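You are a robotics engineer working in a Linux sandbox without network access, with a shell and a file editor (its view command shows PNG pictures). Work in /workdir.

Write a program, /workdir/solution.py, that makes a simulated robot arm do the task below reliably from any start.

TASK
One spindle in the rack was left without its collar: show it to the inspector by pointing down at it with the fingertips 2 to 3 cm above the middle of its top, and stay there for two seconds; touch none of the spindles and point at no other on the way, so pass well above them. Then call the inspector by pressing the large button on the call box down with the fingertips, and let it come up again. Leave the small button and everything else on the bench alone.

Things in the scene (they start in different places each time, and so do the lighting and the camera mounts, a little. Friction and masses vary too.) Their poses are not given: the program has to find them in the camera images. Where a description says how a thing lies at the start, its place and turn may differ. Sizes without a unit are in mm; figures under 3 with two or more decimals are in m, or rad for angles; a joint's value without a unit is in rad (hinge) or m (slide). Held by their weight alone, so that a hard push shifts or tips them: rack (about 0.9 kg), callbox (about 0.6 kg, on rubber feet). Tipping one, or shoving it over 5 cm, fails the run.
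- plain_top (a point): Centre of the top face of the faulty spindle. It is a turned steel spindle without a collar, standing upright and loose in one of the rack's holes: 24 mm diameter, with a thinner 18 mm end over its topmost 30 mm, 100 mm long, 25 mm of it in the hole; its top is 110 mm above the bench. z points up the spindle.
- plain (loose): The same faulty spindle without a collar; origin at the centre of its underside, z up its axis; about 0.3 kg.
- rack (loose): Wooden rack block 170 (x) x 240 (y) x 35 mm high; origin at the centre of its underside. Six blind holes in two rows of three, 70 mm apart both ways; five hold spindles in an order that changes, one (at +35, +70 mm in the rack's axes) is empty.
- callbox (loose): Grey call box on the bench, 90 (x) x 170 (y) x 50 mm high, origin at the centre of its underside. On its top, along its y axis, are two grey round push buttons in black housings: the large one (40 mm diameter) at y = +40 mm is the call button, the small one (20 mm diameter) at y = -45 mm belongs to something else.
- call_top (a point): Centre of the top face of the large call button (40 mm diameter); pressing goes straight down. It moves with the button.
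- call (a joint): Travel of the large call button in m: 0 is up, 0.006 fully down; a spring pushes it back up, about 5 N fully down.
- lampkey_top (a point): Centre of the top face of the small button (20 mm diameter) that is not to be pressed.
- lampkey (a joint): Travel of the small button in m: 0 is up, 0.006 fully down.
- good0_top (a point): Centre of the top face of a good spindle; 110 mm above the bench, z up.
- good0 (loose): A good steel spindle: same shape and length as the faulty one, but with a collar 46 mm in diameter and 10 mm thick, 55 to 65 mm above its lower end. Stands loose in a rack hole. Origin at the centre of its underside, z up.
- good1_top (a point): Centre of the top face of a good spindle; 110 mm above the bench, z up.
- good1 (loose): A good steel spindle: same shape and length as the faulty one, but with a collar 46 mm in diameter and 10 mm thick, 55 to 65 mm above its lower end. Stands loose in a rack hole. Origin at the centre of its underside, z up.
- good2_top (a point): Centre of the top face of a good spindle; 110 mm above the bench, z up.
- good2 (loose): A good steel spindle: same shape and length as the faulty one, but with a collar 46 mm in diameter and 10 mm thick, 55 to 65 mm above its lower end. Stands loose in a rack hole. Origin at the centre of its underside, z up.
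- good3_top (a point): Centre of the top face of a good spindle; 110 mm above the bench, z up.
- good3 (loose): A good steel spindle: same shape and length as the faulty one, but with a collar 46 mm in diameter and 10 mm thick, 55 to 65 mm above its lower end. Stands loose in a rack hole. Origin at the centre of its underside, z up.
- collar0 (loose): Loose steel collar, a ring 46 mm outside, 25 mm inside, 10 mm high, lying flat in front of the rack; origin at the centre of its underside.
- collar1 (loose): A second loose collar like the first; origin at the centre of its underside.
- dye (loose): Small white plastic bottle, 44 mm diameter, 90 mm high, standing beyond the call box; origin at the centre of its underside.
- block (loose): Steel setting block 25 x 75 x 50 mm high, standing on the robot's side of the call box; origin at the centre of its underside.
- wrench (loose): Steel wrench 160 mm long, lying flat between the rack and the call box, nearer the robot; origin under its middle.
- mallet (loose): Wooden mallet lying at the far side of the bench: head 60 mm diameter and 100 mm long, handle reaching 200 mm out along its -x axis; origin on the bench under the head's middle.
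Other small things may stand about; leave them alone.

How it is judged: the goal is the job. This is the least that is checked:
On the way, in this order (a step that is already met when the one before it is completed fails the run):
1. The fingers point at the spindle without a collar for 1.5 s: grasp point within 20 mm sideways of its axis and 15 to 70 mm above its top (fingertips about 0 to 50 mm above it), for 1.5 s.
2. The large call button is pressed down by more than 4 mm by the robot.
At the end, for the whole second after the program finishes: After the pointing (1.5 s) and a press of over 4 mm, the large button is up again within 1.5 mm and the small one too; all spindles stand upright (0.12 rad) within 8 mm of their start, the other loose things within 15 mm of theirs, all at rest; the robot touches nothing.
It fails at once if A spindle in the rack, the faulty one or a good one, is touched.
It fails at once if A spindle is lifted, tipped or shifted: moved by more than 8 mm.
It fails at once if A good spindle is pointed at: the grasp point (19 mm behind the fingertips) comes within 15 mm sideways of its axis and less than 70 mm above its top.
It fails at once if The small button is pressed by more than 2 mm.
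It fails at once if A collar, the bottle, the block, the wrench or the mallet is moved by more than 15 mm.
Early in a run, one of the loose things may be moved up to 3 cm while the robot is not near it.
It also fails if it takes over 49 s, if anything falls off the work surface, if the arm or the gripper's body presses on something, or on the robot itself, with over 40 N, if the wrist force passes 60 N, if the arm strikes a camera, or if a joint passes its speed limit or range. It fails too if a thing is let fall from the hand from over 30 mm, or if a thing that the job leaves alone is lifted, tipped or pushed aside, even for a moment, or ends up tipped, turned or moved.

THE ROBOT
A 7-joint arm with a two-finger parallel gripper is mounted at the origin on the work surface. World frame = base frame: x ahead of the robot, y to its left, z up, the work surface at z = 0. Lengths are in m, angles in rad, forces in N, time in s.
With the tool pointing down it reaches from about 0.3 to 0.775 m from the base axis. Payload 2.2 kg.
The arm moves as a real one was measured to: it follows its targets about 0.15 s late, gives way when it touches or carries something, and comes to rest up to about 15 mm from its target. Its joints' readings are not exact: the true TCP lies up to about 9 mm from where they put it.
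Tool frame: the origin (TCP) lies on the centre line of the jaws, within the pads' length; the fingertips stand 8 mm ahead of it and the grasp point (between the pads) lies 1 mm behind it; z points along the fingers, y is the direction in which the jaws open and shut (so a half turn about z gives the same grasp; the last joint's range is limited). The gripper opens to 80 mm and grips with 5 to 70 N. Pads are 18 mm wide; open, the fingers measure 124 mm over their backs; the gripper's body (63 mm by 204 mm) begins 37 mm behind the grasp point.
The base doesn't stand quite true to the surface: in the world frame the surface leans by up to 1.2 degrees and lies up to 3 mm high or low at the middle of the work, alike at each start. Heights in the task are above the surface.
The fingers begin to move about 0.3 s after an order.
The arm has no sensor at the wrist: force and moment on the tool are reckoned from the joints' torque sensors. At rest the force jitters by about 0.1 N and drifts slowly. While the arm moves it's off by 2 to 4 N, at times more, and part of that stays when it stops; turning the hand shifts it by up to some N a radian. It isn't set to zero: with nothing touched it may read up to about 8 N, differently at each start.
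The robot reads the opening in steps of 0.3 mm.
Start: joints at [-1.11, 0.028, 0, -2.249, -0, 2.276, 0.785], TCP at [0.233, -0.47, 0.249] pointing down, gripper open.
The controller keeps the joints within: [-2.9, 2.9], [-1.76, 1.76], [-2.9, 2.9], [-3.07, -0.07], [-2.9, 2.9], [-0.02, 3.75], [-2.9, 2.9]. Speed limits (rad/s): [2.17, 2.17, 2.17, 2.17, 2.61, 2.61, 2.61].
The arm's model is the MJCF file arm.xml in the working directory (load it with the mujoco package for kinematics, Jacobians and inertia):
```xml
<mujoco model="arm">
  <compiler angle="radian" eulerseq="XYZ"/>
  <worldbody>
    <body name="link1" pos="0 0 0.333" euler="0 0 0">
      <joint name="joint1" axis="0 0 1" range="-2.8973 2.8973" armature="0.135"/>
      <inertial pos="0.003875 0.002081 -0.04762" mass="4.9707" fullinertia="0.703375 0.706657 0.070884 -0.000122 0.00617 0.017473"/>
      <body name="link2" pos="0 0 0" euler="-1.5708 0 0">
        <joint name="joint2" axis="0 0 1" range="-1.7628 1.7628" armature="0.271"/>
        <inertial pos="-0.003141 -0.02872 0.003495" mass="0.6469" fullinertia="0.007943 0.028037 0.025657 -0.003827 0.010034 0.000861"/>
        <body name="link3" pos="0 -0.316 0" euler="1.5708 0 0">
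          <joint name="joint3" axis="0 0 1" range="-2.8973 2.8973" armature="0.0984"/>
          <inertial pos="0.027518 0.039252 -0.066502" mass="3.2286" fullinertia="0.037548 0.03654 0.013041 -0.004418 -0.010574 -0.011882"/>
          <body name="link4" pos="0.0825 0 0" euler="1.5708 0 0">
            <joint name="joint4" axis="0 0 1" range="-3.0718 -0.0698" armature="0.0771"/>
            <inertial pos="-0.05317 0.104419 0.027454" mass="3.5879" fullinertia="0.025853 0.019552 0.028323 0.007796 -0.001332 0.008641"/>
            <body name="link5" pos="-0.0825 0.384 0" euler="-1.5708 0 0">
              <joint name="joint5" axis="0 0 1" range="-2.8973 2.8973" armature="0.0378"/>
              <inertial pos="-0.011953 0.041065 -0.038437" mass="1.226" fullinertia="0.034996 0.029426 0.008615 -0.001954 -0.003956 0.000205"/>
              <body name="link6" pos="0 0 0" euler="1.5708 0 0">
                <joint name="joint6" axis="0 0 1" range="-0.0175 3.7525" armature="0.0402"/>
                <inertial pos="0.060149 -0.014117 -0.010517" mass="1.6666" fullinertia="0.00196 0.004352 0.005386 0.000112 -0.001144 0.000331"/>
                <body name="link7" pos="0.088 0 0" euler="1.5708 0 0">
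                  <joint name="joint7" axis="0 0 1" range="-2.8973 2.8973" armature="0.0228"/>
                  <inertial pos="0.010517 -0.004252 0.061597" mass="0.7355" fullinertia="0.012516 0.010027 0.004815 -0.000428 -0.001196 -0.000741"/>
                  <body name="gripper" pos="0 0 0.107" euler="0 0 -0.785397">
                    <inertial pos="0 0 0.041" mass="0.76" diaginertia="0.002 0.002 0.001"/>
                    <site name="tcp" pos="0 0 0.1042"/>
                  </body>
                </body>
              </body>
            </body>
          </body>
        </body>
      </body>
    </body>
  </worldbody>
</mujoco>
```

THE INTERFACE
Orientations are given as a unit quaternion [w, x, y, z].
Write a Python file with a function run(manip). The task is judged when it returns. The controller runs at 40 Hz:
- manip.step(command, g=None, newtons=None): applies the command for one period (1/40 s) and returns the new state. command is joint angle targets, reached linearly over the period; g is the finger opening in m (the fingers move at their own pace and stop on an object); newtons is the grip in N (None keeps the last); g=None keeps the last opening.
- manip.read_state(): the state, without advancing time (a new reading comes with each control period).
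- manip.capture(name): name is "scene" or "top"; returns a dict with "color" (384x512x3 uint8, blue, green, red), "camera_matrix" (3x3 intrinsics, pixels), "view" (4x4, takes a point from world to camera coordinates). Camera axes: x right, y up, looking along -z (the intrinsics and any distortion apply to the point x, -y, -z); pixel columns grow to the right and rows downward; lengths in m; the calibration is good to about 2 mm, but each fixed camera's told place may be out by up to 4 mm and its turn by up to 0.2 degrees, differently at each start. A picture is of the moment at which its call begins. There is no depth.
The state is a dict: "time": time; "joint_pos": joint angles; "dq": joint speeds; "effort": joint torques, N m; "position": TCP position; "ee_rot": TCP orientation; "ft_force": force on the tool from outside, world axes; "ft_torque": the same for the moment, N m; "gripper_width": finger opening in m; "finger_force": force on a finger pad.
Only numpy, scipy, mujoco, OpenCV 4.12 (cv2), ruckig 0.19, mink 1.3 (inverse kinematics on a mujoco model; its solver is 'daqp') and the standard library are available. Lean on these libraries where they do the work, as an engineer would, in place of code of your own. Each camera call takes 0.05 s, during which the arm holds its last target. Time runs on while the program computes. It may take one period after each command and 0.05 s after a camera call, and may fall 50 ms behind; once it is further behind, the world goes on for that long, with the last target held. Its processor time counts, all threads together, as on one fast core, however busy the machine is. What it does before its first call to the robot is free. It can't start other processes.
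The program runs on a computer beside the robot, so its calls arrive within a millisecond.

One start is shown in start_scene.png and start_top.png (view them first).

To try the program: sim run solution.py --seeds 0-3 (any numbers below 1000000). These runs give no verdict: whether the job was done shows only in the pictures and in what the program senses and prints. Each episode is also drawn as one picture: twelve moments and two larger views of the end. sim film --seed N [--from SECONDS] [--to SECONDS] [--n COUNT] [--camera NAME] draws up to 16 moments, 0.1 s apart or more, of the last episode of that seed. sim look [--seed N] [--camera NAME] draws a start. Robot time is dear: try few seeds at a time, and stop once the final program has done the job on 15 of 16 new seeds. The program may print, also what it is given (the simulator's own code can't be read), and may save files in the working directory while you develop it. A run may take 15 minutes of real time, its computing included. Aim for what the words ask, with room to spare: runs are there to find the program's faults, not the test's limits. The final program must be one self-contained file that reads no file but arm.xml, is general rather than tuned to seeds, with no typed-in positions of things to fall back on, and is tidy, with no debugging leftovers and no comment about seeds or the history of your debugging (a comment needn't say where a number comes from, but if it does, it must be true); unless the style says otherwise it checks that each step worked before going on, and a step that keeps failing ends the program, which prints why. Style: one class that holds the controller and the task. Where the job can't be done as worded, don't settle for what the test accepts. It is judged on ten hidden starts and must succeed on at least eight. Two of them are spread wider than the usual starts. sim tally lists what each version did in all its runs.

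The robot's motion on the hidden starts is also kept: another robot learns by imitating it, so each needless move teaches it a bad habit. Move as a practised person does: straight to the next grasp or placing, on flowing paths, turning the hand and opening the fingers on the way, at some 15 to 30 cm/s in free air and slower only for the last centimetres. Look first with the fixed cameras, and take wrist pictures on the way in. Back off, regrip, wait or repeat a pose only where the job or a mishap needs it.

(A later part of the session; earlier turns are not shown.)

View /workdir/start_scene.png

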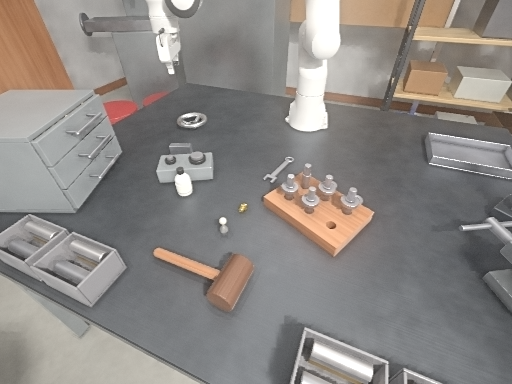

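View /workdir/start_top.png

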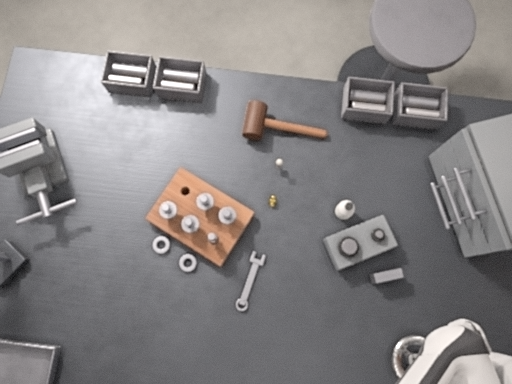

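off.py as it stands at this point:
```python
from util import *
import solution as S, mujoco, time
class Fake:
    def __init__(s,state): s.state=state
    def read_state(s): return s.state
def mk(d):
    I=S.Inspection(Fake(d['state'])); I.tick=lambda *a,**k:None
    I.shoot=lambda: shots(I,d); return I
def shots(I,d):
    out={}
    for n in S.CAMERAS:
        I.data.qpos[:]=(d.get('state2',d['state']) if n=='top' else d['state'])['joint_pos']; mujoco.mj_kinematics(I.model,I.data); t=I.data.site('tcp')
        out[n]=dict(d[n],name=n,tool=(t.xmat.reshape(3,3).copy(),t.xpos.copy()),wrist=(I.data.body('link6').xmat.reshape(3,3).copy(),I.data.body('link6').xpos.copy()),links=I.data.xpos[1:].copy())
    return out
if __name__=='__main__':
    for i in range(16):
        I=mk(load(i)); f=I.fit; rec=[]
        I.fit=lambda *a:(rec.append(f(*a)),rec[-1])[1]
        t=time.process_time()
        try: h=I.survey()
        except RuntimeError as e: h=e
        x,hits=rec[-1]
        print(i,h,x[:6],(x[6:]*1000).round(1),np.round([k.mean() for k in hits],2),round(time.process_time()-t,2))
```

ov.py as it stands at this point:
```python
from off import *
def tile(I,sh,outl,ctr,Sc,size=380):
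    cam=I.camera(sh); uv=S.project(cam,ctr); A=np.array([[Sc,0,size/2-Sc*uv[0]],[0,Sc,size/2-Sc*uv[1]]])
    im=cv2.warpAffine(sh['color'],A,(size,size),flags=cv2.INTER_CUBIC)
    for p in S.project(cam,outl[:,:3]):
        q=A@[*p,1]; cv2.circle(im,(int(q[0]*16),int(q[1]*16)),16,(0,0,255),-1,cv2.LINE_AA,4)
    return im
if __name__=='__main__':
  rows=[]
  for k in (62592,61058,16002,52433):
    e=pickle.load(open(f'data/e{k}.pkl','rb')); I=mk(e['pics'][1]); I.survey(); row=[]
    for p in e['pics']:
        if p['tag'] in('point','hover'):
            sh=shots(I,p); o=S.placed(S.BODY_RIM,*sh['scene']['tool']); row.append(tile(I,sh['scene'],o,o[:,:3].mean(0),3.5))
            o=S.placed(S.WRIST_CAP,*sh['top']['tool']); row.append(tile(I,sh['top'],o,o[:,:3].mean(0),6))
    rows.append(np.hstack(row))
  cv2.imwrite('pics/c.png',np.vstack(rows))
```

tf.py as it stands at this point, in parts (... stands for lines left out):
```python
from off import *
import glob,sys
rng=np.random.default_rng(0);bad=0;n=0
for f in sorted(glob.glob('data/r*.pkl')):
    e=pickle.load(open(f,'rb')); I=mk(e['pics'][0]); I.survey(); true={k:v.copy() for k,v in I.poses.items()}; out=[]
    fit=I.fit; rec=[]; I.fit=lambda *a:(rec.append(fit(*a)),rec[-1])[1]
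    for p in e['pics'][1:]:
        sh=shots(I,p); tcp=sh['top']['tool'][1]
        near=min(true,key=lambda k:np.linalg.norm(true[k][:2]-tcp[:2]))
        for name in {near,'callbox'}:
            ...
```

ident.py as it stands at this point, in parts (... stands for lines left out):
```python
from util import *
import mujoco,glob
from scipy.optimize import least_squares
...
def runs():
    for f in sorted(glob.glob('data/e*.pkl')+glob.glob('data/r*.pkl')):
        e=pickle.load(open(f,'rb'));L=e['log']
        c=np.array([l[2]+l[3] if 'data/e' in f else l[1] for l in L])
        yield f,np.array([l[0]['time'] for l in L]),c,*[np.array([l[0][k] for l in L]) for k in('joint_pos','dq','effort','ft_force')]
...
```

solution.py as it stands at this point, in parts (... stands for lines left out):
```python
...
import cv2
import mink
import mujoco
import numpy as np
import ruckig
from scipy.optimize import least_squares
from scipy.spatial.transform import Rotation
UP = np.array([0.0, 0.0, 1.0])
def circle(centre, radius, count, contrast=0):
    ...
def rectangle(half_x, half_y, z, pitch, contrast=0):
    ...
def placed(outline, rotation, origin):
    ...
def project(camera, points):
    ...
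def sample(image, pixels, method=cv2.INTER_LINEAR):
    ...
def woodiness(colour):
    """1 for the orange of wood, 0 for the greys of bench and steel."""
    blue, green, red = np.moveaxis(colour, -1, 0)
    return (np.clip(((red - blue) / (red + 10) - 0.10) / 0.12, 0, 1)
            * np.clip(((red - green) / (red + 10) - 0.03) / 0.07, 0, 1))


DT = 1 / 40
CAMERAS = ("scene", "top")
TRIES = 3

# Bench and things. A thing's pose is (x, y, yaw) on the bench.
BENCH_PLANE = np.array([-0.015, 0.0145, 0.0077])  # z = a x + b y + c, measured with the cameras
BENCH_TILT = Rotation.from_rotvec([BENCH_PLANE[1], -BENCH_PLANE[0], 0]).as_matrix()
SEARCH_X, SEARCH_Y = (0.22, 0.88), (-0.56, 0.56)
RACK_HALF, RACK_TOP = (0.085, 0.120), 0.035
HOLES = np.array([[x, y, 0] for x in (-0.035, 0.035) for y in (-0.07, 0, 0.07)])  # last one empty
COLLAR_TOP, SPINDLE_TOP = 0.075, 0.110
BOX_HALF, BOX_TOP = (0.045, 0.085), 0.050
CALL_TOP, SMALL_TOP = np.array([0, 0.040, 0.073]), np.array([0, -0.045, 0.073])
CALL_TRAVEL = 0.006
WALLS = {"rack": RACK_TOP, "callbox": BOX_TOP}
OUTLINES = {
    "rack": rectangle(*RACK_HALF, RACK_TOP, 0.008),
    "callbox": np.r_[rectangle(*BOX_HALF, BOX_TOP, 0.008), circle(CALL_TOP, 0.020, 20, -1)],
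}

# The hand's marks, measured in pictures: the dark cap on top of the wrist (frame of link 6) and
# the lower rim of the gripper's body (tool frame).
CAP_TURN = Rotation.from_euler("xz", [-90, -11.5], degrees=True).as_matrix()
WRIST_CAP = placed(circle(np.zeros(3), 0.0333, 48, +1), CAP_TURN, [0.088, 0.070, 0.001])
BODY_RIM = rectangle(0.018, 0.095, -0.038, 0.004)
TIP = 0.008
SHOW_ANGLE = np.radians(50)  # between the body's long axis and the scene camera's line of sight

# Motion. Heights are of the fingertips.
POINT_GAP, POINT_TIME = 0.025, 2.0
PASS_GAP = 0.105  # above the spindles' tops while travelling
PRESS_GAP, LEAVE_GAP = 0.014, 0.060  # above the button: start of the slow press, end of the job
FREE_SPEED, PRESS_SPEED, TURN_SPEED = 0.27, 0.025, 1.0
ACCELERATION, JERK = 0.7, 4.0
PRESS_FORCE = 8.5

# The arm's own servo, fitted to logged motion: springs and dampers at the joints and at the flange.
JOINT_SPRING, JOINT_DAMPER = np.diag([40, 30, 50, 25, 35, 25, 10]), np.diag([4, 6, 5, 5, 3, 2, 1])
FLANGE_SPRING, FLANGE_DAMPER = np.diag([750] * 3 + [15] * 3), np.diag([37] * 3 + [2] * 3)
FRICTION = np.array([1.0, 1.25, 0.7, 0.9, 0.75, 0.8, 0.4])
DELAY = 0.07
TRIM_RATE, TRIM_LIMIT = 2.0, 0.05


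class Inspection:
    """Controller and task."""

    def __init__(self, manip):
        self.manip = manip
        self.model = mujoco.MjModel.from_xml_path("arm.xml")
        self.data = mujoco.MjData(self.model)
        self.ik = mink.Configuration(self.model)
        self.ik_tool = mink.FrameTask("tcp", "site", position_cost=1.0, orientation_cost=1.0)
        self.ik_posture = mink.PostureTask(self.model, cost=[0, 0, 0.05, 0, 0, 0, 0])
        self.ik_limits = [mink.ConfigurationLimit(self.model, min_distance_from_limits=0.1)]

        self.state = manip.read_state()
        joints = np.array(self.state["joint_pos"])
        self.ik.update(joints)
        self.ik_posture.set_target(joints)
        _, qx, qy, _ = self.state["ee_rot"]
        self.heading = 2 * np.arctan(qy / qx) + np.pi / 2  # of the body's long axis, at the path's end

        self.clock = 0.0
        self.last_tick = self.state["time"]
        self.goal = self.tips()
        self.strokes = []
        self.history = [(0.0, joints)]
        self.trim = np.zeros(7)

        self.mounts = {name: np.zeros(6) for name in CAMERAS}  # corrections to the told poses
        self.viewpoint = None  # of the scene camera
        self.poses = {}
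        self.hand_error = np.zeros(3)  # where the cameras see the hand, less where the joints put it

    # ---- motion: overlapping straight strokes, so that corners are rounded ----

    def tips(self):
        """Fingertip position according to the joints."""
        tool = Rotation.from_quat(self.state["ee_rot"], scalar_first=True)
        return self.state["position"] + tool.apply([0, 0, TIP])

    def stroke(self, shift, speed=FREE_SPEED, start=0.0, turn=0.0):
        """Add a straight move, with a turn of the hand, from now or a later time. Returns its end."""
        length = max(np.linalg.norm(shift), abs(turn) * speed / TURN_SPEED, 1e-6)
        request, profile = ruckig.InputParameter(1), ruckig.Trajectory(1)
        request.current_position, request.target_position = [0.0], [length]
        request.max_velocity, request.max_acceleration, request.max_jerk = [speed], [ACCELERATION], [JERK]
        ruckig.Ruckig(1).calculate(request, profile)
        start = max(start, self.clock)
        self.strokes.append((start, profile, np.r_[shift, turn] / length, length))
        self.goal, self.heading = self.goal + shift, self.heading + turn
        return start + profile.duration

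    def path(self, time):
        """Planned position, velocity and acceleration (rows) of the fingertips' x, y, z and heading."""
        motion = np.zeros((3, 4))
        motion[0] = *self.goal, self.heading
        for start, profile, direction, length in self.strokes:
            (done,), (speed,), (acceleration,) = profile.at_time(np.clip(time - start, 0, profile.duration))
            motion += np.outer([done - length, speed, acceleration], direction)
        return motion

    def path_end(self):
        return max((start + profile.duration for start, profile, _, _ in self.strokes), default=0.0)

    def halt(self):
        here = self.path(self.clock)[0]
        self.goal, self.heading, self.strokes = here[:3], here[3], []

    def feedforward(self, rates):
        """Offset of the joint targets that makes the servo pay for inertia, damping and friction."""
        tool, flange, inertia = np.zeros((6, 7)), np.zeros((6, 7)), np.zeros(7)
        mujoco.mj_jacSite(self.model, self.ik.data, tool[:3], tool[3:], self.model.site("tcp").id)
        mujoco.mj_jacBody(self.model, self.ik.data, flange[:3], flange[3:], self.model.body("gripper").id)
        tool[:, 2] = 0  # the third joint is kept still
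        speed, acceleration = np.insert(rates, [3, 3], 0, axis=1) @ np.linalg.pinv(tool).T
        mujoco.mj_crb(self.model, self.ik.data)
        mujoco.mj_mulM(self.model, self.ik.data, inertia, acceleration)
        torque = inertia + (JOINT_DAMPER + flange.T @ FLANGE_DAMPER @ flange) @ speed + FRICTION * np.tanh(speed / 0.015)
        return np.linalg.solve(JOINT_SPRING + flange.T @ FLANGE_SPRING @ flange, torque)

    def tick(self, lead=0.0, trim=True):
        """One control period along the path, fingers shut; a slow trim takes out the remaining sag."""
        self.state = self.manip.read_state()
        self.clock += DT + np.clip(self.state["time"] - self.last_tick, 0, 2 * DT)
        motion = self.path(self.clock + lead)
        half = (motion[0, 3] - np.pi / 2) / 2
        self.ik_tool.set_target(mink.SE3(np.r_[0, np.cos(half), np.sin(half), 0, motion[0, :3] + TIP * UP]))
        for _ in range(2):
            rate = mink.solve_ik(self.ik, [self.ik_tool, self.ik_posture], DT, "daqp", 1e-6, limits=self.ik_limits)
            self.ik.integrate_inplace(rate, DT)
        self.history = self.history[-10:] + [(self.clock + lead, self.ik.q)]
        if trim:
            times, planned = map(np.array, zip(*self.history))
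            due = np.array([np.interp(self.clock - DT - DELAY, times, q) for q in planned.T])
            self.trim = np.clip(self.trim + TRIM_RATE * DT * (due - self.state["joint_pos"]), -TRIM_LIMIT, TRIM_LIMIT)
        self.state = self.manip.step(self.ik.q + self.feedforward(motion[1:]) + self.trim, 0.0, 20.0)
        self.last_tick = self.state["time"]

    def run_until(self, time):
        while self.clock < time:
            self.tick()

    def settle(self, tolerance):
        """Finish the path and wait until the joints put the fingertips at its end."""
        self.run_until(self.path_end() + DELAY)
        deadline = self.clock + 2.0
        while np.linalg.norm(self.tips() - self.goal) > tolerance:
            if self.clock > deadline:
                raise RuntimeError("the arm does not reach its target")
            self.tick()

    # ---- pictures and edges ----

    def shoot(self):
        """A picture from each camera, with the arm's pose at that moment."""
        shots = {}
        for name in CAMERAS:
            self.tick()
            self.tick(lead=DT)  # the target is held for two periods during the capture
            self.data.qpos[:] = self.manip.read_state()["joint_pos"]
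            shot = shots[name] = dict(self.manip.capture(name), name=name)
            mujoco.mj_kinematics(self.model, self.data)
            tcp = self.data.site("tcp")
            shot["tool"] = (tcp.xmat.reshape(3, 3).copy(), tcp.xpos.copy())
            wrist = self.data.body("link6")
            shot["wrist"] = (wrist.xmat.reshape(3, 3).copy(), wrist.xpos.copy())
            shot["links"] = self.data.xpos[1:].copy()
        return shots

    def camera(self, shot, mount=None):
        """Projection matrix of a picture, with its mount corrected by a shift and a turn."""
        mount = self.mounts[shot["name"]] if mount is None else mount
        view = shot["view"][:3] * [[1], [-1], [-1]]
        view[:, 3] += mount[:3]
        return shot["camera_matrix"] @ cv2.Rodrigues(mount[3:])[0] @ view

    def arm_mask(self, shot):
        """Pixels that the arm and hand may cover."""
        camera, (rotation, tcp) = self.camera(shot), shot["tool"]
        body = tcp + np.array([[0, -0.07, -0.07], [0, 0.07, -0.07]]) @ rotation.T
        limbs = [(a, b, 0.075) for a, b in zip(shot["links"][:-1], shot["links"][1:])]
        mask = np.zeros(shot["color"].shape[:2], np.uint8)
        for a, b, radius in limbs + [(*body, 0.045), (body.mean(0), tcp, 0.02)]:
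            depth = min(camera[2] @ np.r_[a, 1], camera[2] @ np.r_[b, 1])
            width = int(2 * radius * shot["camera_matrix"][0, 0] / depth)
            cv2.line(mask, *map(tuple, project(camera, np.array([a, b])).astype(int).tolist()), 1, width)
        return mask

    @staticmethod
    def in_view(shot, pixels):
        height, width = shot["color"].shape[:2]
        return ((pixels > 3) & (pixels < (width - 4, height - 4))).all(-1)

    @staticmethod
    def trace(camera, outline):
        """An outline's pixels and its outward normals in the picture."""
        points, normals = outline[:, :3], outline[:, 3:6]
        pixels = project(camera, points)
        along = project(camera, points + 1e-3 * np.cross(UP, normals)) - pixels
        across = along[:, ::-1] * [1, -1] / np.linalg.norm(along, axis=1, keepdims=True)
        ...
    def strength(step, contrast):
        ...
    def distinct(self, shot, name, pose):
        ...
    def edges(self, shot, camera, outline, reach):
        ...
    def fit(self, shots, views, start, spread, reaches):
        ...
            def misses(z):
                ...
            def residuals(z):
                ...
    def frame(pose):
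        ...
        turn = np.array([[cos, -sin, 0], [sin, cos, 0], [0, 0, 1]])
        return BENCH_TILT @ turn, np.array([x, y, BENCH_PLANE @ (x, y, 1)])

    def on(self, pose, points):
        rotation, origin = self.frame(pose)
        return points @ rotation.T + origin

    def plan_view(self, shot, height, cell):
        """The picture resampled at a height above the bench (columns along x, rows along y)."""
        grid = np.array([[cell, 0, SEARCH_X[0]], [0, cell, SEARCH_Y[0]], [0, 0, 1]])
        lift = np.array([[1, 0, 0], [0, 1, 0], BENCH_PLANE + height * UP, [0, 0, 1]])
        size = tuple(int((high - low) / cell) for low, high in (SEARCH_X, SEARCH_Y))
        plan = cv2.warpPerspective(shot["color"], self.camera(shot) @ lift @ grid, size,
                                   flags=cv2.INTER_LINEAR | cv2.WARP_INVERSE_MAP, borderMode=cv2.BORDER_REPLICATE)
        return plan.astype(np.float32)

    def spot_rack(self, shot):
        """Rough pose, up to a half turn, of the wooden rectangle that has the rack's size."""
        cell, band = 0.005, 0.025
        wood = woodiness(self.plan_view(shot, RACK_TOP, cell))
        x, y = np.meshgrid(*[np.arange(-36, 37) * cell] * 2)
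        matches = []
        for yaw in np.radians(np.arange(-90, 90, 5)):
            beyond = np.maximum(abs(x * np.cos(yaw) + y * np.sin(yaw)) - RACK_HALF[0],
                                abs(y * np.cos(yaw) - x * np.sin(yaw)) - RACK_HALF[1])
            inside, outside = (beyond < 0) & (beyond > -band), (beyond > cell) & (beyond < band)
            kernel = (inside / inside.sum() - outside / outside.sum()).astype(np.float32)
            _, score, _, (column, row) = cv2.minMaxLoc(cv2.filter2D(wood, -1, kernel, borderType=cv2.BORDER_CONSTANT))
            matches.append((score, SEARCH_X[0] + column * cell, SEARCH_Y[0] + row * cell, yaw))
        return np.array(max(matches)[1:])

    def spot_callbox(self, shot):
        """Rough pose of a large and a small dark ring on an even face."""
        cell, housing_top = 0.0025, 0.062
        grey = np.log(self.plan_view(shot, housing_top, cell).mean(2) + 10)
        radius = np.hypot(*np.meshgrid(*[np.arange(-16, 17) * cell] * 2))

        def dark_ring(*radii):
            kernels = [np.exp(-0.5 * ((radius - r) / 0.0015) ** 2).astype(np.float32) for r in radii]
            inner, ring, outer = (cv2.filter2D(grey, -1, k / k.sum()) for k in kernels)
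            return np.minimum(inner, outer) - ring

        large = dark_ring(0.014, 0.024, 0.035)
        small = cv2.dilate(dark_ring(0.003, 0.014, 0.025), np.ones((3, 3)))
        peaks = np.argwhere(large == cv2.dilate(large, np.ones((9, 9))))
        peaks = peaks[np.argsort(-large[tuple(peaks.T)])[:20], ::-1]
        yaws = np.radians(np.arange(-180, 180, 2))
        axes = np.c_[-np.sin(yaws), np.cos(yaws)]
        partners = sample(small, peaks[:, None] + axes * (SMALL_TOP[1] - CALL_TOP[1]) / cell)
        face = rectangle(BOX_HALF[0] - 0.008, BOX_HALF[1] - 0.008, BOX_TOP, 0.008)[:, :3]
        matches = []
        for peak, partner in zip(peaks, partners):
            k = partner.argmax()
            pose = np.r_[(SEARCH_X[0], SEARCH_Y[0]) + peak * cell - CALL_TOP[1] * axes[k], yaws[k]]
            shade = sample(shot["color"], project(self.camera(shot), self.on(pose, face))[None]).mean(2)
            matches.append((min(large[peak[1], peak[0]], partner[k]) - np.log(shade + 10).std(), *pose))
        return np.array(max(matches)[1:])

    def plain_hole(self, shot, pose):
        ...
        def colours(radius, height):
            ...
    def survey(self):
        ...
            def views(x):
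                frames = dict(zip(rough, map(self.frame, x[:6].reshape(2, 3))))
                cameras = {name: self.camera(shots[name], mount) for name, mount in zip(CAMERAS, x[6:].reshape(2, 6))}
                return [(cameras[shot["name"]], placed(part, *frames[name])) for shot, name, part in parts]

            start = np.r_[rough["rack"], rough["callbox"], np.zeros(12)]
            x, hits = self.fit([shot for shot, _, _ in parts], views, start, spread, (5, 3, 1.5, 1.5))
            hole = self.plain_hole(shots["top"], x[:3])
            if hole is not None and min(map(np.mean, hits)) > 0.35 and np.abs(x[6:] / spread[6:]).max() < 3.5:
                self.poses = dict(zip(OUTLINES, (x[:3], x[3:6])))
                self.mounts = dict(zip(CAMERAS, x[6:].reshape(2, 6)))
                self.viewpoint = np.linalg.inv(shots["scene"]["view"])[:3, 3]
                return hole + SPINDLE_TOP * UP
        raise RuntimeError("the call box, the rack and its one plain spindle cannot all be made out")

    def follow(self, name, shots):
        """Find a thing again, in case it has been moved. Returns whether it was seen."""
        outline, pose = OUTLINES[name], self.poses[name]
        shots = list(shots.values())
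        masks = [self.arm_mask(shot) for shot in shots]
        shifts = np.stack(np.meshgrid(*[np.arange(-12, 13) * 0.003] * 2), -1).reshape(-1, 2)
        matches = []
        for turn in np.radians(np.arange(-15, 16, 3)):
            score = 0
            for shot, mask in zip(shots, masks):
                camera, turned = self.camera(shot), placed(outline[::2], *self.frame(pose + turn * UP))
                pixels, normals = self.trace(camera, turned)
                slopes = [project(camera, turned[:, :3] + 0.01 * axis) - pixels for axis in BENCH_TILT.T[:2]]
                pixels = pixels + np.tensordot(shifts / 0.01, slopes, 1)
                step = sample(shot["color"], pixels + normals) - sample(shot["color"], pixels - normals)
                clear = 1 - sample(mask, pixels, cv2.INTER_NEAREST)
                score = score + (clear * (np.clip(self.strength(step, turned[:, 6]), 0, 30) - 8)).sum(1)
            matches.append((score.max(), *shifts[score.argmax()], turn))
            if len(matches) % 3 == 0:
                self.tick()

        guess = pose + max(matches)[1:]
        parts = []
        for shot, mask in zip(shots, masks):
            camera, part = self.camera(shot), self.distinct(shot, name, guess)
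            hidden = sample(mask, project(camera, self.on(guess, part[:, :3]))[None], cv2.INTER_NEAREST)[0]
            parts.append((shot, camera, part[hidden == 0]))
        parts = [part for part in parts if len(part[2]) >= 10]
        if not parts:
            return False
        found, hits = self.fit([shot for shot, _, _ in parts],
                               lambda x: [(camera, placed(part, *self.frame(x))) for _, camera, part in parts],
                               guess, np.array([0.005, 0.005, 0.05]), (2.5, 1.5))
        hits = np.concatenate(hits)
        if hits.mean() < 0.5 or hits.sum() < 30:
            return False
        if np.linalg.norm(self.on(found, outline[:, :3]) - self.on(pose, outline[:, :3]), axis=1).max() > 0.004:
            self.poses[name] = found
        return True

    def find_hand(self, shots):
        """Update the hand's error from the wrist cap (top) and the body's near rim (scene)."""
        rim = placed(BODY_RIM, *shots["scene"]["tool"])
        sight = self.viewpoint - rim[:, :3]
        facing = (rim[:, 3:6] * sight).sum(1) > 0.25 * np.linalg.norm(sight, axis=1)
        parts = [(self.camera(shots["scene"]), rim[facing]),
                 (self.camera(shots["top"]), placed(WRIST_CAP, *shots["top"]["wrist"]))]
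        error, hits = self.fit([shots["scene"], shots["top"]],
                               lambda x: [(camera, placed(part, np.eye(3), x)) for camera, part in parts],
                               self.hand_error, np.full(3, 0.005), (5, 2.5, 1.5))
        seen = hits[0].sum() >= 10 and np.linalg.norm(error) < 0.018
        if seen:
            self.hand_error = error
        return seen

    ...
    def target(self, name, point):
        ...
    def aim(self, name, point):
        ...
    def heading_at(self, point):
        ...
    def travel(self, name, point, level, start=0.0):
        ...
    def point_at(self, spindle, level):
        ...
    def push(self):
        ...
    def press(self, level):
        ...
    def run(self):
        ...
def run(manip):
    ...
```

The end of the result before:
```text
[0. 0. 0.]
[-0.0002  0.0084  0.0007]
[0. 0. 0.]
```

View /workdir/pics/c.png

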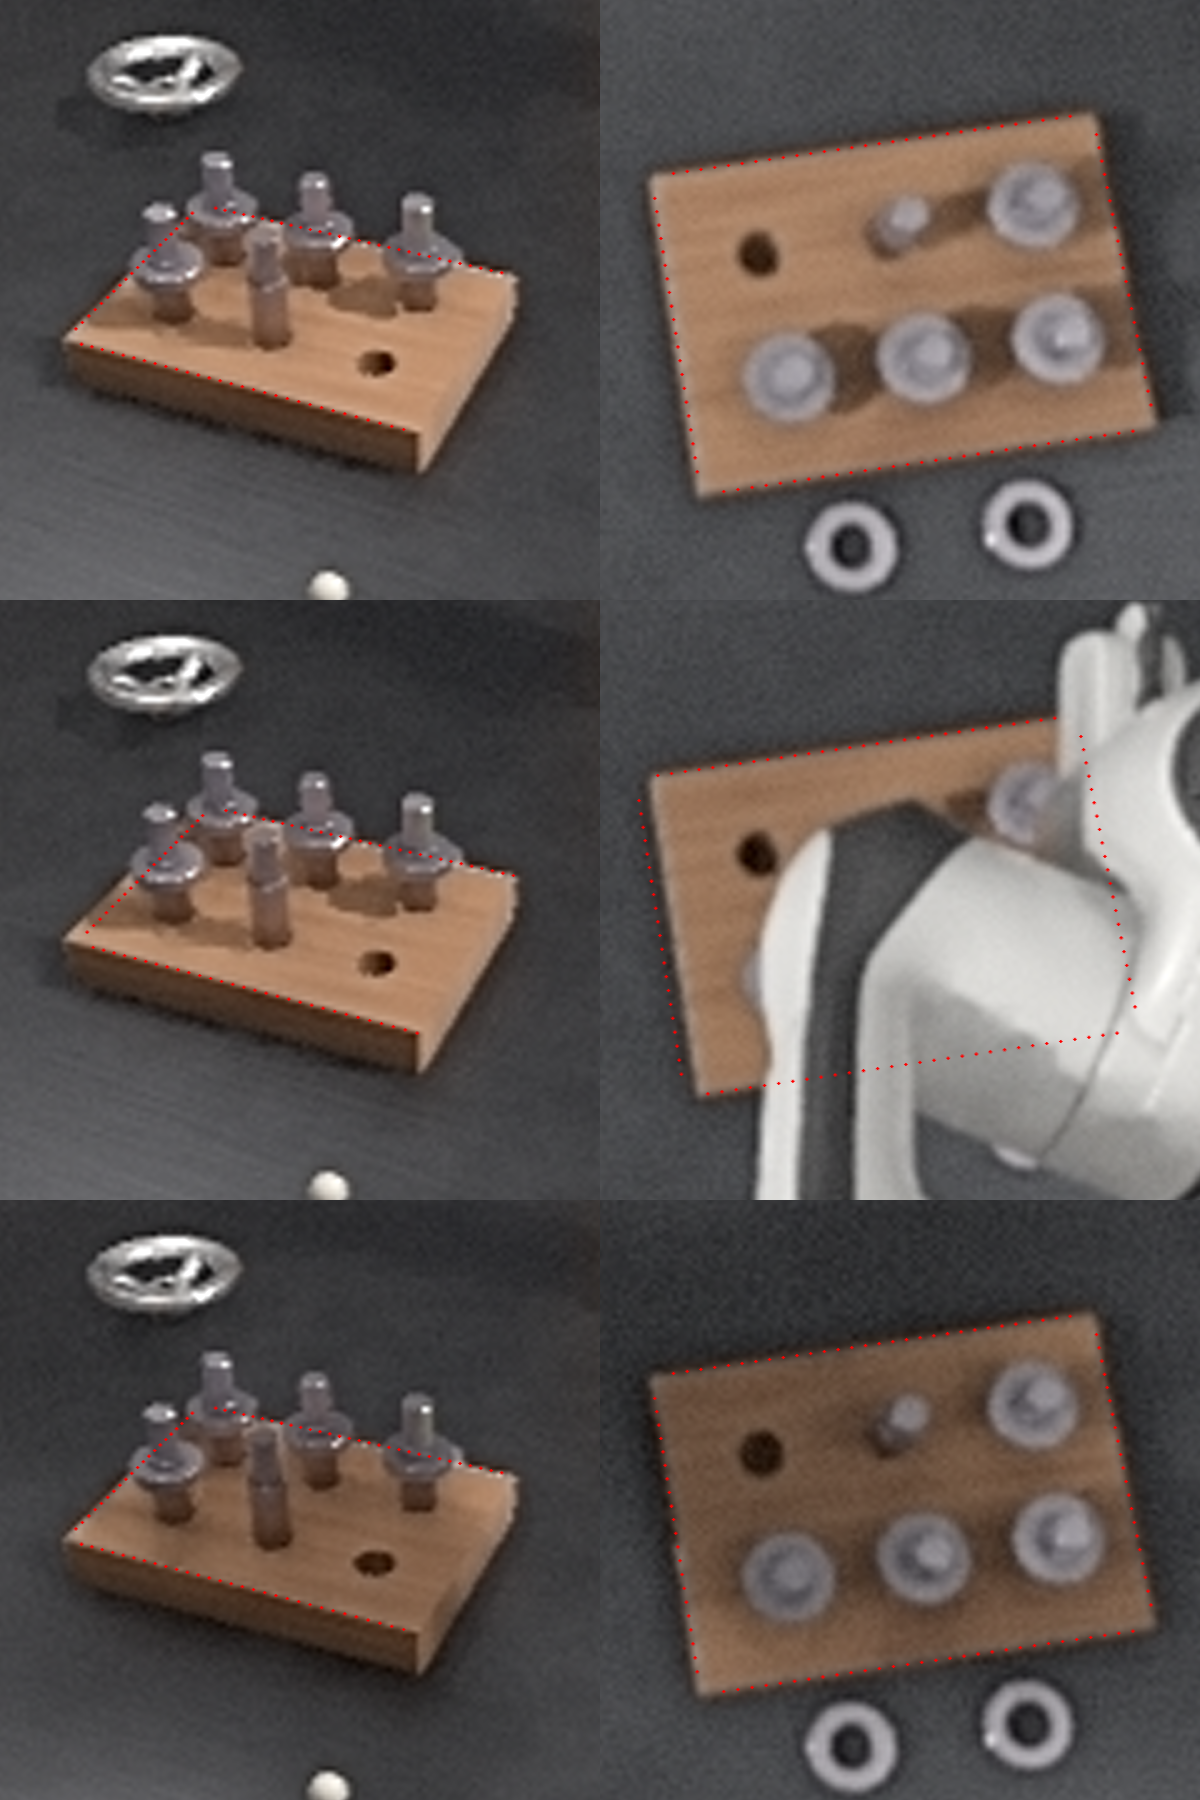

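```bash
cd /workdir; python - <<'E'
s=open('solution.py').read()
def rep(a,b):
    global s
    assert s.count(a)==1,a
    s=s.replace(a,b)
def between(a,b,new):
    global s
    i=s.index(a);j=s.index(b,i);s=s[:i]+new+s[j:]
rep("SEARCH_X, SEARCH_Y = (0.22, 0.88), (-0.56, 0.56)","WORK_AREA, WORK_HALF = np.array([0.55, 0, 0]), np.array([0.33, 0.56])")
rep("RACK_HALF, RACK_TOP = (0.085, 0.120), 0.035","RACK_HALF, RACK_TOP = np.array([0.085, 0.120]), 0.035")
rep("BOX_HALF, BOX_TOP = (0.045, 0.085), 0.050","BOX_HALF, BOX_TOP = np.array([0.045, 0.085]), 0.050")
rep('WALLS = {"rack": RACK_TOP, "callbox": BOX_TOP}','HALVES, HEIGHTS = {"rack": RACK_HALF, "callbox": BOX_HALF}, {"rack": RACK_TOP, "callbox": BOX_TOP}')
s=s.replace("WALLS[","HEIGHTS[")
between("    def plan_view","    def spot_rack",'''    def plan_view(self, shot, image, pose, half, height, cell):
        """An image resampled on a level rectangle around a pose (columns along x, rows along y)."""
        rotation, origin = self.frame(pose)
        grid = rotation @ np.array([[cell, 0, -half[0]], [0, cell, -half[1]], [0, 0, height]]) + np.outer(origin, UP)
        size = [round(2 * h / cell) + 1 for h in half]
        plan = cv2.warpPerspective(image, self.camera(shot) @ np.r_[grid, [UP]], size,
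                                   flags=cv2.INTER_LINEAR | cv2.WARP_INVERSE_MAP, borderMode=cv2.BORDER_REPLICATE)
        return plan.astype(np.float32)

''')
rep("self.plan_view(shot, RACK_TOP, cell)",'self.plan_view(shot, shot["color"], WORK_AREA, WORK_HALF, RACK_TOP, cell)')
rep("self.plan_view(shot, housing_top, cell)",'self.plan_view(shot, shot["color"], WORK_AREA, WORK_HALF, housing_top, cell)')
rep("_, score, _, (column, row) =","_, score, _, peak =")
rep("(score, SEARCH_X[0] + column * cell, SEARCH_Y[0] + row * cell, yaw)","(score, *(WORK_AREA[:2] - WORK_HALF + np.array(peak) * cell), yaw)")
rep("(SEARCH_X[0], SEARCH_Y[0]) + peak","WORK_AREA[:2] - WORK_HALF + peak")
rep("rectangle(BOX_HALF[0] - 0.008, BOX_HALF[1] - 0.008, BOX_TOP","rectangle(*(BOX_HALF - 0.008), BOX_TOP")
rep('''                self.viewpoint =''','''                self.first_sight = {name: (shot, self.texture(shot)) for name, shot in shots.items()}
                self.first_poses = dict(self.poses)
                self.viewpoint =''')
rep("        self.poses = {}\n","        self.poses, self.first_poses, self.first_sight = {}, {}, {}\n")
rep('''    @staticmethod
    def in_view''','''    def texture(self, shot):
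        """Fine detail of a picture, free of exposure and blank where the arm is; and where it is not."""
        grey = np.log(cv2.cvtColor(shot["color"], cv2.COLOR_BGR2GRAY).astype(np.float32) + 20)
        detail = cv2.GaussianBlur(grey, None, 0.8) - cv2.GaussianBlur(grey, None, 2.0)
        clear = 1 - self.arm_mask(shot).astype(np.float32)
        return np.tanh(detail / 0.06) * clear, clear

    @staticmethod
    def in_view''')
between("    def follow","    def find_hand",'''    def follow(self, name, shots):
        """Match a thing's first pictures in new ones, as it may have been moved. Returns whether it was seen."""
        cell, reach = 0.002, 0.040
        first, half, height = self.first_poses[name], HALVES[name] + 0.006, HEIGHTS[name]
        pairs = []
        for shot in shots.values():
            first_shot, (first_detail, _) = self.first_sight[shot["name"]]
            pairs.append((shot, *self.texture(shot), self.plan_view(first_shot, first_detail, first, half, height, cell)))
        self.tick()

        matches = []
        for turn in np.radians(np.arange(-14, 15, 2)):
            pose = first + turn * UP
            scores = sum(cv2.matchTemplate(self.plan_view(shot, detail, pose, half + reach, height, cell), template, cv2.TM_CCORR)
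                         for shot, detail, _, template in pairs)
            _, score, _, peak = cv2.minMaxLoc(scores)
            matches.append((score, *self.on(pose, np.r_[np.array(peak) * cell - reach, 0])[:2], pose[2]))
        self.tick()

        score, *pose = max(matches)
        now = sum(np.square(self.plan_view(shot, detail, pose, half, height, cell)).sum() for shot, detail, _, _ in pairs)
        then = sum((template ** 2 * self.plan_view(shot, clear, pose, half, height, cell)).sum() for shot, _, clear, template in pairs)
        self.q = score / np.sqrt(now * then), then / sum(np.square(template).sum() for *_, template in pairs)
        seen = score > 0.55 * np.sqrt(now * then) and then > 0.15 * sum(np.square(template).sum() for *_, template in pairs)
        if seen:
            self.poses[name] = np.array(pose)
        return seen

''')
open('solution.py','w').write(s)
E
cat > tf.py <<'E'
from off import *
import glob,sys
rng=np.random.default_rng(0)
def moved(I,sh,name,pose,new):
    """synthetic move: warp the first picture by the homography of the thing's top plane"""
    def H(p):
        R,o=I.frame(p); return I.camera(sh)@np.r_[R@np.diag([1,1,S.HEIGHTS[name]])+np.outer(o,S.UP),[S.UP]]
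    return dict(sh,color=cv2.warpPerspective(sh['color'],H(new)@np.linalg.inv(H(pose)),(512,384)))
for f in sorted(glob.glob('data/r*.pkl')+glob.glob('data/e*.pkl')):
    e=pickle.load(open(f,'rb')); I=mk(e['pics'][0]); sp=I.survey(); true=dict(I.poses); out=[]; fs=dict(I.first_sight);T=[]
    for p in e['pics'][1:]:
        if p['tag'] not in('look','point','hover'): continue
        sh=shots(I,p); tcp=sh['top']['tool'][1]
        near=min(true,key=lambda k:np.linalg.norm(true[k][:2]-tcp[:2]))
        for name in {near,'callbox'}:
            er=[];hs=[]
            for k in range(4):
                a=rng.uniform(0,6.28); new=true[name]+(k>0)*np.array([.03*np.cos(a),.03*np.sin(a),rng.uniform(-.2,.2)])
                I.first_poses[name]=new; I.poses[name]=new
                for n in fs: m=moved(I,fs[n][0],name,true[name],new); I.first_sight[n]=(m,I.texture(m))
                t=time.process_time();ok=I.follow(name,sh);T.append(time.process_time()-t); pt=sp if name=='rack' else S.CALL_TOP
                er.append(np.linalg.norm(I.on(I.poses[name],pt)-I.on(true[name],pt))*1000*(1 if ok else -1)); hs.append(I.q[0])
            out.append(f"{name[0]}:{er[0]:.1f}/{max(er,key=abs):.1f}({min(hs):.2f},{I.q[1]:.2f})")
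    print(f,*out,round(np.median(T),3))
E
python tf.py; python off.py | cut -c1-110 | head -4
```

```text
data/e16002.pkl r:0.0/0.7(0.90,0.50) c:0.0/1.4(0.97,1.00) c:0.0/1.0(0.94,0.27) 0.038
data/e52433.pkl r:0.0/2.4(0.82,0.75) c:0.0/1.0(0.97,1.00) c:0.0/1.2(0.91,0.62) 0.038
data/e61058.pkl r:0.0/1.1(0.93,0.62) c:0.0/1.0(0.96,1.00) c:0.0/1.3(0.92,0.52) 0.033
data/e62592.pkl r:0.0/1.0(0.88,0.68) c:0.0/0.7(0.95,1.00) c:0.0/1.1(0.94,0.48) 0.032
data/r35423.pkl r:0.0/1.6(0.92,0.77) c:0.0/1.2(0.96,1.00) r:0.0/1.3(0.93,0.68) c:0.0/0.9(0.97,1.00) r:0.0/2.0(0.90,0.68) c:0.0/1.1(0.96,1.00) c:0.0/1.5(0.96,0.66) 0.036
data/r40412.pkl r:0.0/1.1(0.90,0.72) c:0.0/1.1(0.96,1.00) r:0.0/1.0(0.90,0.59) c:0.0/1.1(0.96,1.00) r:0.0/1.6(0.89,0.56) c:0.0/0.7(0.97,1.00) r:0.0/1.7(0.90,0.55) c:0.0/1.3(0.96,1.00) c:0.0/1.1(0.96,0.57) 0.038
data/r81444.pkl r:0.0/1.7(0.84,0.77) c:0.0/0.9(0.96,1.00) r:0.0/1.9(0.87,0.48) c:0.0/1.0(0.97,1.00) r:0.0/1.0(0.89,0.70) c:0.0/1.3(0.96,1.00) 0.041
data/r86217.pkl r:0.0/2.4(0.94,0.71) c:0.0/0.9(0.96,1.00) r:0.0/0.8(0.95,0.80) c:0.0/1.2(0.95,1.00) r:0.0/1.2(0.94,0.80) c:0.0/1.5(0.94,1.00) c:0.0/1.2(0.96,0.74) 0.034
0 [-0.035  0.     0.11 ] [ 0.4502  0.193  -0.5393  0.4696 -0.185   0.0856] [ 0.2 -2.8 -0.2  0.8  0.2 -2.7 -0.5
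1 [ 0.035 -0.07   0.11 ] [ 0.6198 -0.1421  0.798   0.6532  0.1952  0.1362] [-1.8  2.   1.6 -1.4 -1.9  0.6 -1.6
2 [0.035 0.    0.11 ] [ 0.5334  0.2515 -0.2322  0.579  -0.1535 -0.4909] [ 1.   0.6  2.3 -1.6  0.5 -1.5  0.2 -2
3 [-0.035 -0.07   0.11 ] [ 0.5511 -0.3231 -0.2914  0.5508  0.326  -0.0226] [ 1.   1.1  1.  -0.   0.1  2.4  0.8
```

```bash
cd /workdir; cat > probe.txt <<'E'

_pa=Inspection.point_at
def _probe(self,spindle,level):
    _pa(self,spindle,level)
    z0=self.tips()[2]; want=self.target('rack',spindle)
    print('believed offset',(self.tips()-want)*1000)
    self.stroke(np.array([0,0,-.04]),speed=.012); F=[];Z=[]
    while self.clock<self.path_end():
        self.tick(trim=False); F.append(self.state['ft_force'][2]); Z.append(self.tips()[2])
        if len(F)>30 and F[-1]-np.median(F[-30:-6])>4: break
    print('PROBE true gap',round((z0-Z[-1])*1000,1),(z0-np.array(Z[-14:]))*1000,np.array(F[-14:]))
    self.halt(); self.run_until(self.clock+.1)
Inspection.point_at=_probe
E
cat solution.py probe.txt wrap.txt > dbg.py; sim run dbg.py --seeds 7-12 | grep -v drawn
```

```text
seed 7: ran (19.98 s, 0.08 s of it while the program computed)
  peaks (forces smoothed over 0.04 s; joint_speed as a share of its limit): {'wrist_N': 11.21, 'joint_speed': 0.35}
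  printed:
    0.00-0.38 survey  [ 35. -70. 110.]
    2.26-2.36 follow True ('rack', array([0., 0., 0.]))
    2.36-2.43 find_hand True [-1.9  0.1 -3.6]
    3.31-3.41 follow True ('rack', array([0., 0., 0.]))
    3.41-3.48 find_hand True [-2.1  0.1 -4.2]
    4.81-4.91 follow True ('callbox', array([0., 0., 0.]))
    believed offset [ 0.5 -0.5 23.7]
    PROBE true gap 22.1 [21.7 22.  22.  21.9 22.  22.  22.  22.  22.  22.  22.  22.1 22.1 22.1] [2.9 4.9 5.  4.1 5.5 4.8 5.5 5.3 5.7 5.9 6.3 6.5 6.8 7.2]
    10.13-10.23 follow True ('callbox', array([0., 0., 0.]))
    10.23-10.31 find_hand True [-5.  -2.6  4.7]
    10.31-11.58 push False [ 0.2 -0.4  4. ]
    12.71-12.81 follow True ('callbox', array([0., 0., 0.]))
    12.81-12.88 find_hand True [-4.7 -3.1  3.6]
    12.88-14.21 push False [ 0.4 -0.8  2.9]
    15.33-15.43 follow True ('callbox', array([0., 0., 0.]))
    15.43-15.51 find_hand True [-4.3 -2.7  3.2]
    15.51-16.86 push False [-0.1 -0.6  2.6]
    17.98-18.08 follow True ('callbox', array([0., 0., 0.]))
    18.08-18.16 find_hand True [-4.7 -3.1  3.4]
    Stopped: the call button was not felt to go down.
    id 81444
seed 8: ran (14.57 s, 0.07 s of it while the program computed)
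  peaks (forces smoothed over 0.04 s; joint_speed as a share of its limit): {'wrist_N': 12.58, 'joint_speed': 0.32}
  printed:
    0.00-0.37 survey  [-35.  70. 110.]
    3.32-3.42 follow True ('rack', array([0., 0., 0.]))
    3.42-3.49 find_hand True [ 0.7 -3.6  2.1]
    4.37-4.47 follow True ('rack', array([0., 0., 0.]))
    4.47-4.54 find_hand True [ 0.9 -3.2  2.2]
    5.87-5.97 follow True ('callbox', array([0., 0., 0.]))
    believed offset [ 1.   0.5 24.6]
    PROBE true gap 18.3 [14.5 14.8 15.1 15.4 15.7 16.  16.3 16.6 16.9 17.2 17.5 17.7 18.  18.3] [4.6 4.5 4.4 4.3 4.3 4.2 4.5 4.6 4.7 4.6 4.9 5.2 4.8 8.7]
    10.27-10.37 follow True ('callbox', array([0., 0., 0.]))
    10.37-10.44 find_hand True [ 1.8 -0.9 -4.4]
    10.44-12.24 push True [ 0.2 -0.6 -6.8]
    id 17914
seed 9: ran (20.43 s, 0.08 s of it while the program computed)
  peaks (forces smoothed over 0.04 s; joint_speed as a share of its limit): {'wrist_N': 16.08, 'joint_speed': 0.32}
  printed:
    0.00-0.38 survey  [-35.   0. 110.]
    2.01-2.11 follow True ('rack', array([0., 0., 0.]))
    2.11-2.18 find_hand True [ 0.4  0.4 -5.7]
    3.03-3.13 follow True ('rack', array([0., 0., 0.]))
    3.13-3.21 find_hand True [ 1.3  0.5 -7.5]
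    4.53-4.63 follow True ('callbox', array([0., 0., 0.]))
    believed offset [ 1.6 -0.5 22.4]
    PROBE true gap 23.9 [20.  20.3 20.6 20.9 21.2 21.5 21.8 22.1 22.4 22.7 23.  23.3 23.6 23.9] [-0.9 -1.2 -1.3 -0.9 -1.2 -1.1 -1.4 -1.4 -1.1 -1.5 -1.9 -2.  -2.1  4. ]
    10.38-10.48 follow True ('callbox', array([0., 0., 0.]))
    10.48-10.56 find_hand True [-1.5 -1.2  3.4]
    10.56-12.11 push False [ 0.2 -0.3  3.3]
    13.26-13.36 follow True ('callbox', array([0., 0., 0.]))
    13.36-13.43 find_hand True [-2.  -1.3  4.4]
    13.43-14.73 push False [-0.  -0.6  4.5]
    15.86-15.96 follow True ('callbox', array([0., 0., 0.]))
    15.96-16.03 find_hand True [-2.2 -1.4  4.4]
    16.03-17.31 push False [-0.1 -1.2  4.5]
    18.43-18.53 follow True ('callbox', array([0., 0., 0.]))
    18.53-18.61 find_hand True [-2.2 -1.7  4.7]
    Stopped: the call button was not felt to go down.
    id 30275
seed 10: ran (14.92 s, 0.07 s of it while the program computed)
  peaks (forces smoothed over 0.04 s; joint_speed as a share of its limit): {'wrist_N': 12.41, 'joint_speed': 0.31}
  printed:
    0.00-0.38 survey  [-35. -70. 110.]
    3.23-3.33 follow True ('rack', array([0., 0., 0.]))
    3.33-3.40 find_hand True [ 1.5 -0.3 -6.9]
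    4.25-4.35 follow True ('rack', array([0., 0., 0.]))
    4.35-4.42 find_hand True [-1.6 -2.6  3.5]
    5.10-5.20 follow True ('rack', array([0., 0., 0.]))
    5.20-5.28 find_hand True [-1.6 -2.5  3.4]
    6.60-6.70 follow True ('callbox', array([0., 0., 0.]))
    believed offset [ 0.1 -0.3 25.3]
    PROBE true gap 16.6 [12.7 13.1 13.3 13.6 13.9 14.2 14.5 14.8 15.1 15.4 15.7 16.  16.3 16.6] [4.3 4.1 4.3 4.3 4.7 5.1 4.9 4.8 4.7 5.1 4.7 5.  4.8 9.8]
    10.40-10.50 follow True ('callbox', array([0., 0., 0.]))
    10.50-10.57 find_hand True [  2.4  -1.1 -10.3]
    10.57-12.57 push True [ -0.1   0.  -11.5]
    id 89980
seed 11: ran (15.57 s, 0.09 s of it while the program computed)
  peaks (forces smoothed over 0.04 s; joint_speed as a share of its limit): {'wrist_N': 13.3, 'joint_speed': 0.33}
  printed:
    0.00-0.39 survey  [-35.  70. 110.]
    3.37-3.47 follow True ('rack', array([0., 0., 0.]))
    3.47-3.54 find_hand True [-3.5 -4.2  2.7]
    4.42-4.52 follow True ('rack', array([0., 0., 0.]))
    4.52-4.59 find_hand True [-4.  -3.9  2.5]
    5.92-6.02 follow True ('callbox', array([0., 0., 0.]))
    believed offset [ 0.5  0.3 24.3]
    PROBE true gap 17.8 [17.7 17.7 17.7 17.7 17.7 17.7 17.7 17.8 17.8 17.8 17.8 17.8 17.8 17.8] [1.6 0.7 1.8 1.8 1.8 2.3 2.4 2.6 3.  3.2 3.4 3.7 3.7 4. ]
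    11.27-11.37 follow True ('callbox', array([0., 0., 0.]))
    11.37-11.44 find_hand True [-1.   0.4 -2.8]
    11.44-13.24 push True [ 0.  -0.7 -6.6]
    id 29793
seed 12: ran (14.67 s, 0.07 s of it while the program computed)
  peaks (forces smoothed over 0.04 s; joint_speed as a share of its limit): {'wrist_N': 10.45, 'joint_speed': 0.34}
  printed:
    0.00-0.38 survey  [ 35. -70. 110.]
    2.33-2.42 follow True ('rack', array([0., 0., 0.]))
    2.42-2.50 find_hand True [ 0.5 -0.6 -8.2]
    3.35-3.45 follow True ('rack', array([0., 0., 0.]))
    3.45-3.52 find_hand True [ 1.1 -0.9 -9.4]
    4.85-4.95 follow True ('callbox', array([0., 0., 0.]))
    believed offset [ 1.2 -1.  23. ]
    PROBE true gap 25.7 [21.9 22.2 22.5 22.8 23.1 23.4 23.7 24.  24.3 24.6 24.9 25.2 25.5 25.7] [2.2 2.2 1.9 1.6 1.8 2.1 2.2 2.  1.5 1.8 1.7 1.5 1.5 5.8]
    10.45-10.55 follow True ('callbox', array([0., 0., 0.]))
    10.55-10.62 find_hand True [ 3.   1.1 -7.4]
    10.62-12.35 push True [ 0.3 -0.2 -6.9]
    id 87221
6 run
```

```bash
cd /workdir; cat > ov4.py <<'E'
from ov import *
import sys
ts=[]
for k,j in ((17914,2),(89980,2),(29793,2),(81444,-1),(30275,-1),(87221,-1),(81444,2),(30275,2),(89980,-1)):
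    e=pickle.load(open(f'data/r{k}.pkl','rb')); I=mk(e['pics'][0]); I.survey()
    sh=shots(I,e['pics'][j]); I.find_hand(sh); R,t=sh['scene']['tool']
    o=S.placed(S.BODY_RIM[::4],R,t+I.hand_error); ts.append(tile(I,sh['scene'],o,t-R[:,2]*.04,5,520)); print(k,I.hand_error*1000)
cv2.imwrite('pics/c.png',np.vstack([np.hstack(ts[i:i+3]) for i in(0,3,6)]))
E
python ov4.py
```

View /workdir/pics/c.png

```text
17914 [ 0.8785 -3.2505  2.2961]
89980 [-1.6042 -2.6466  3.5714]
29793 [-3.917  -3.7843  2.3885]
81444 [-4.6134 -2.9884  3.2722]
30275 [-2.1405 -1.527   4.5929]
87221 [-3.3818 -4.0258  8.0726]
81444 [-2.1225  0.1391 -4.2087]
30275 [ 1.3637  0.514  -7.4229]
89980 [  2.3848  -1.0998 -10.2228]
```

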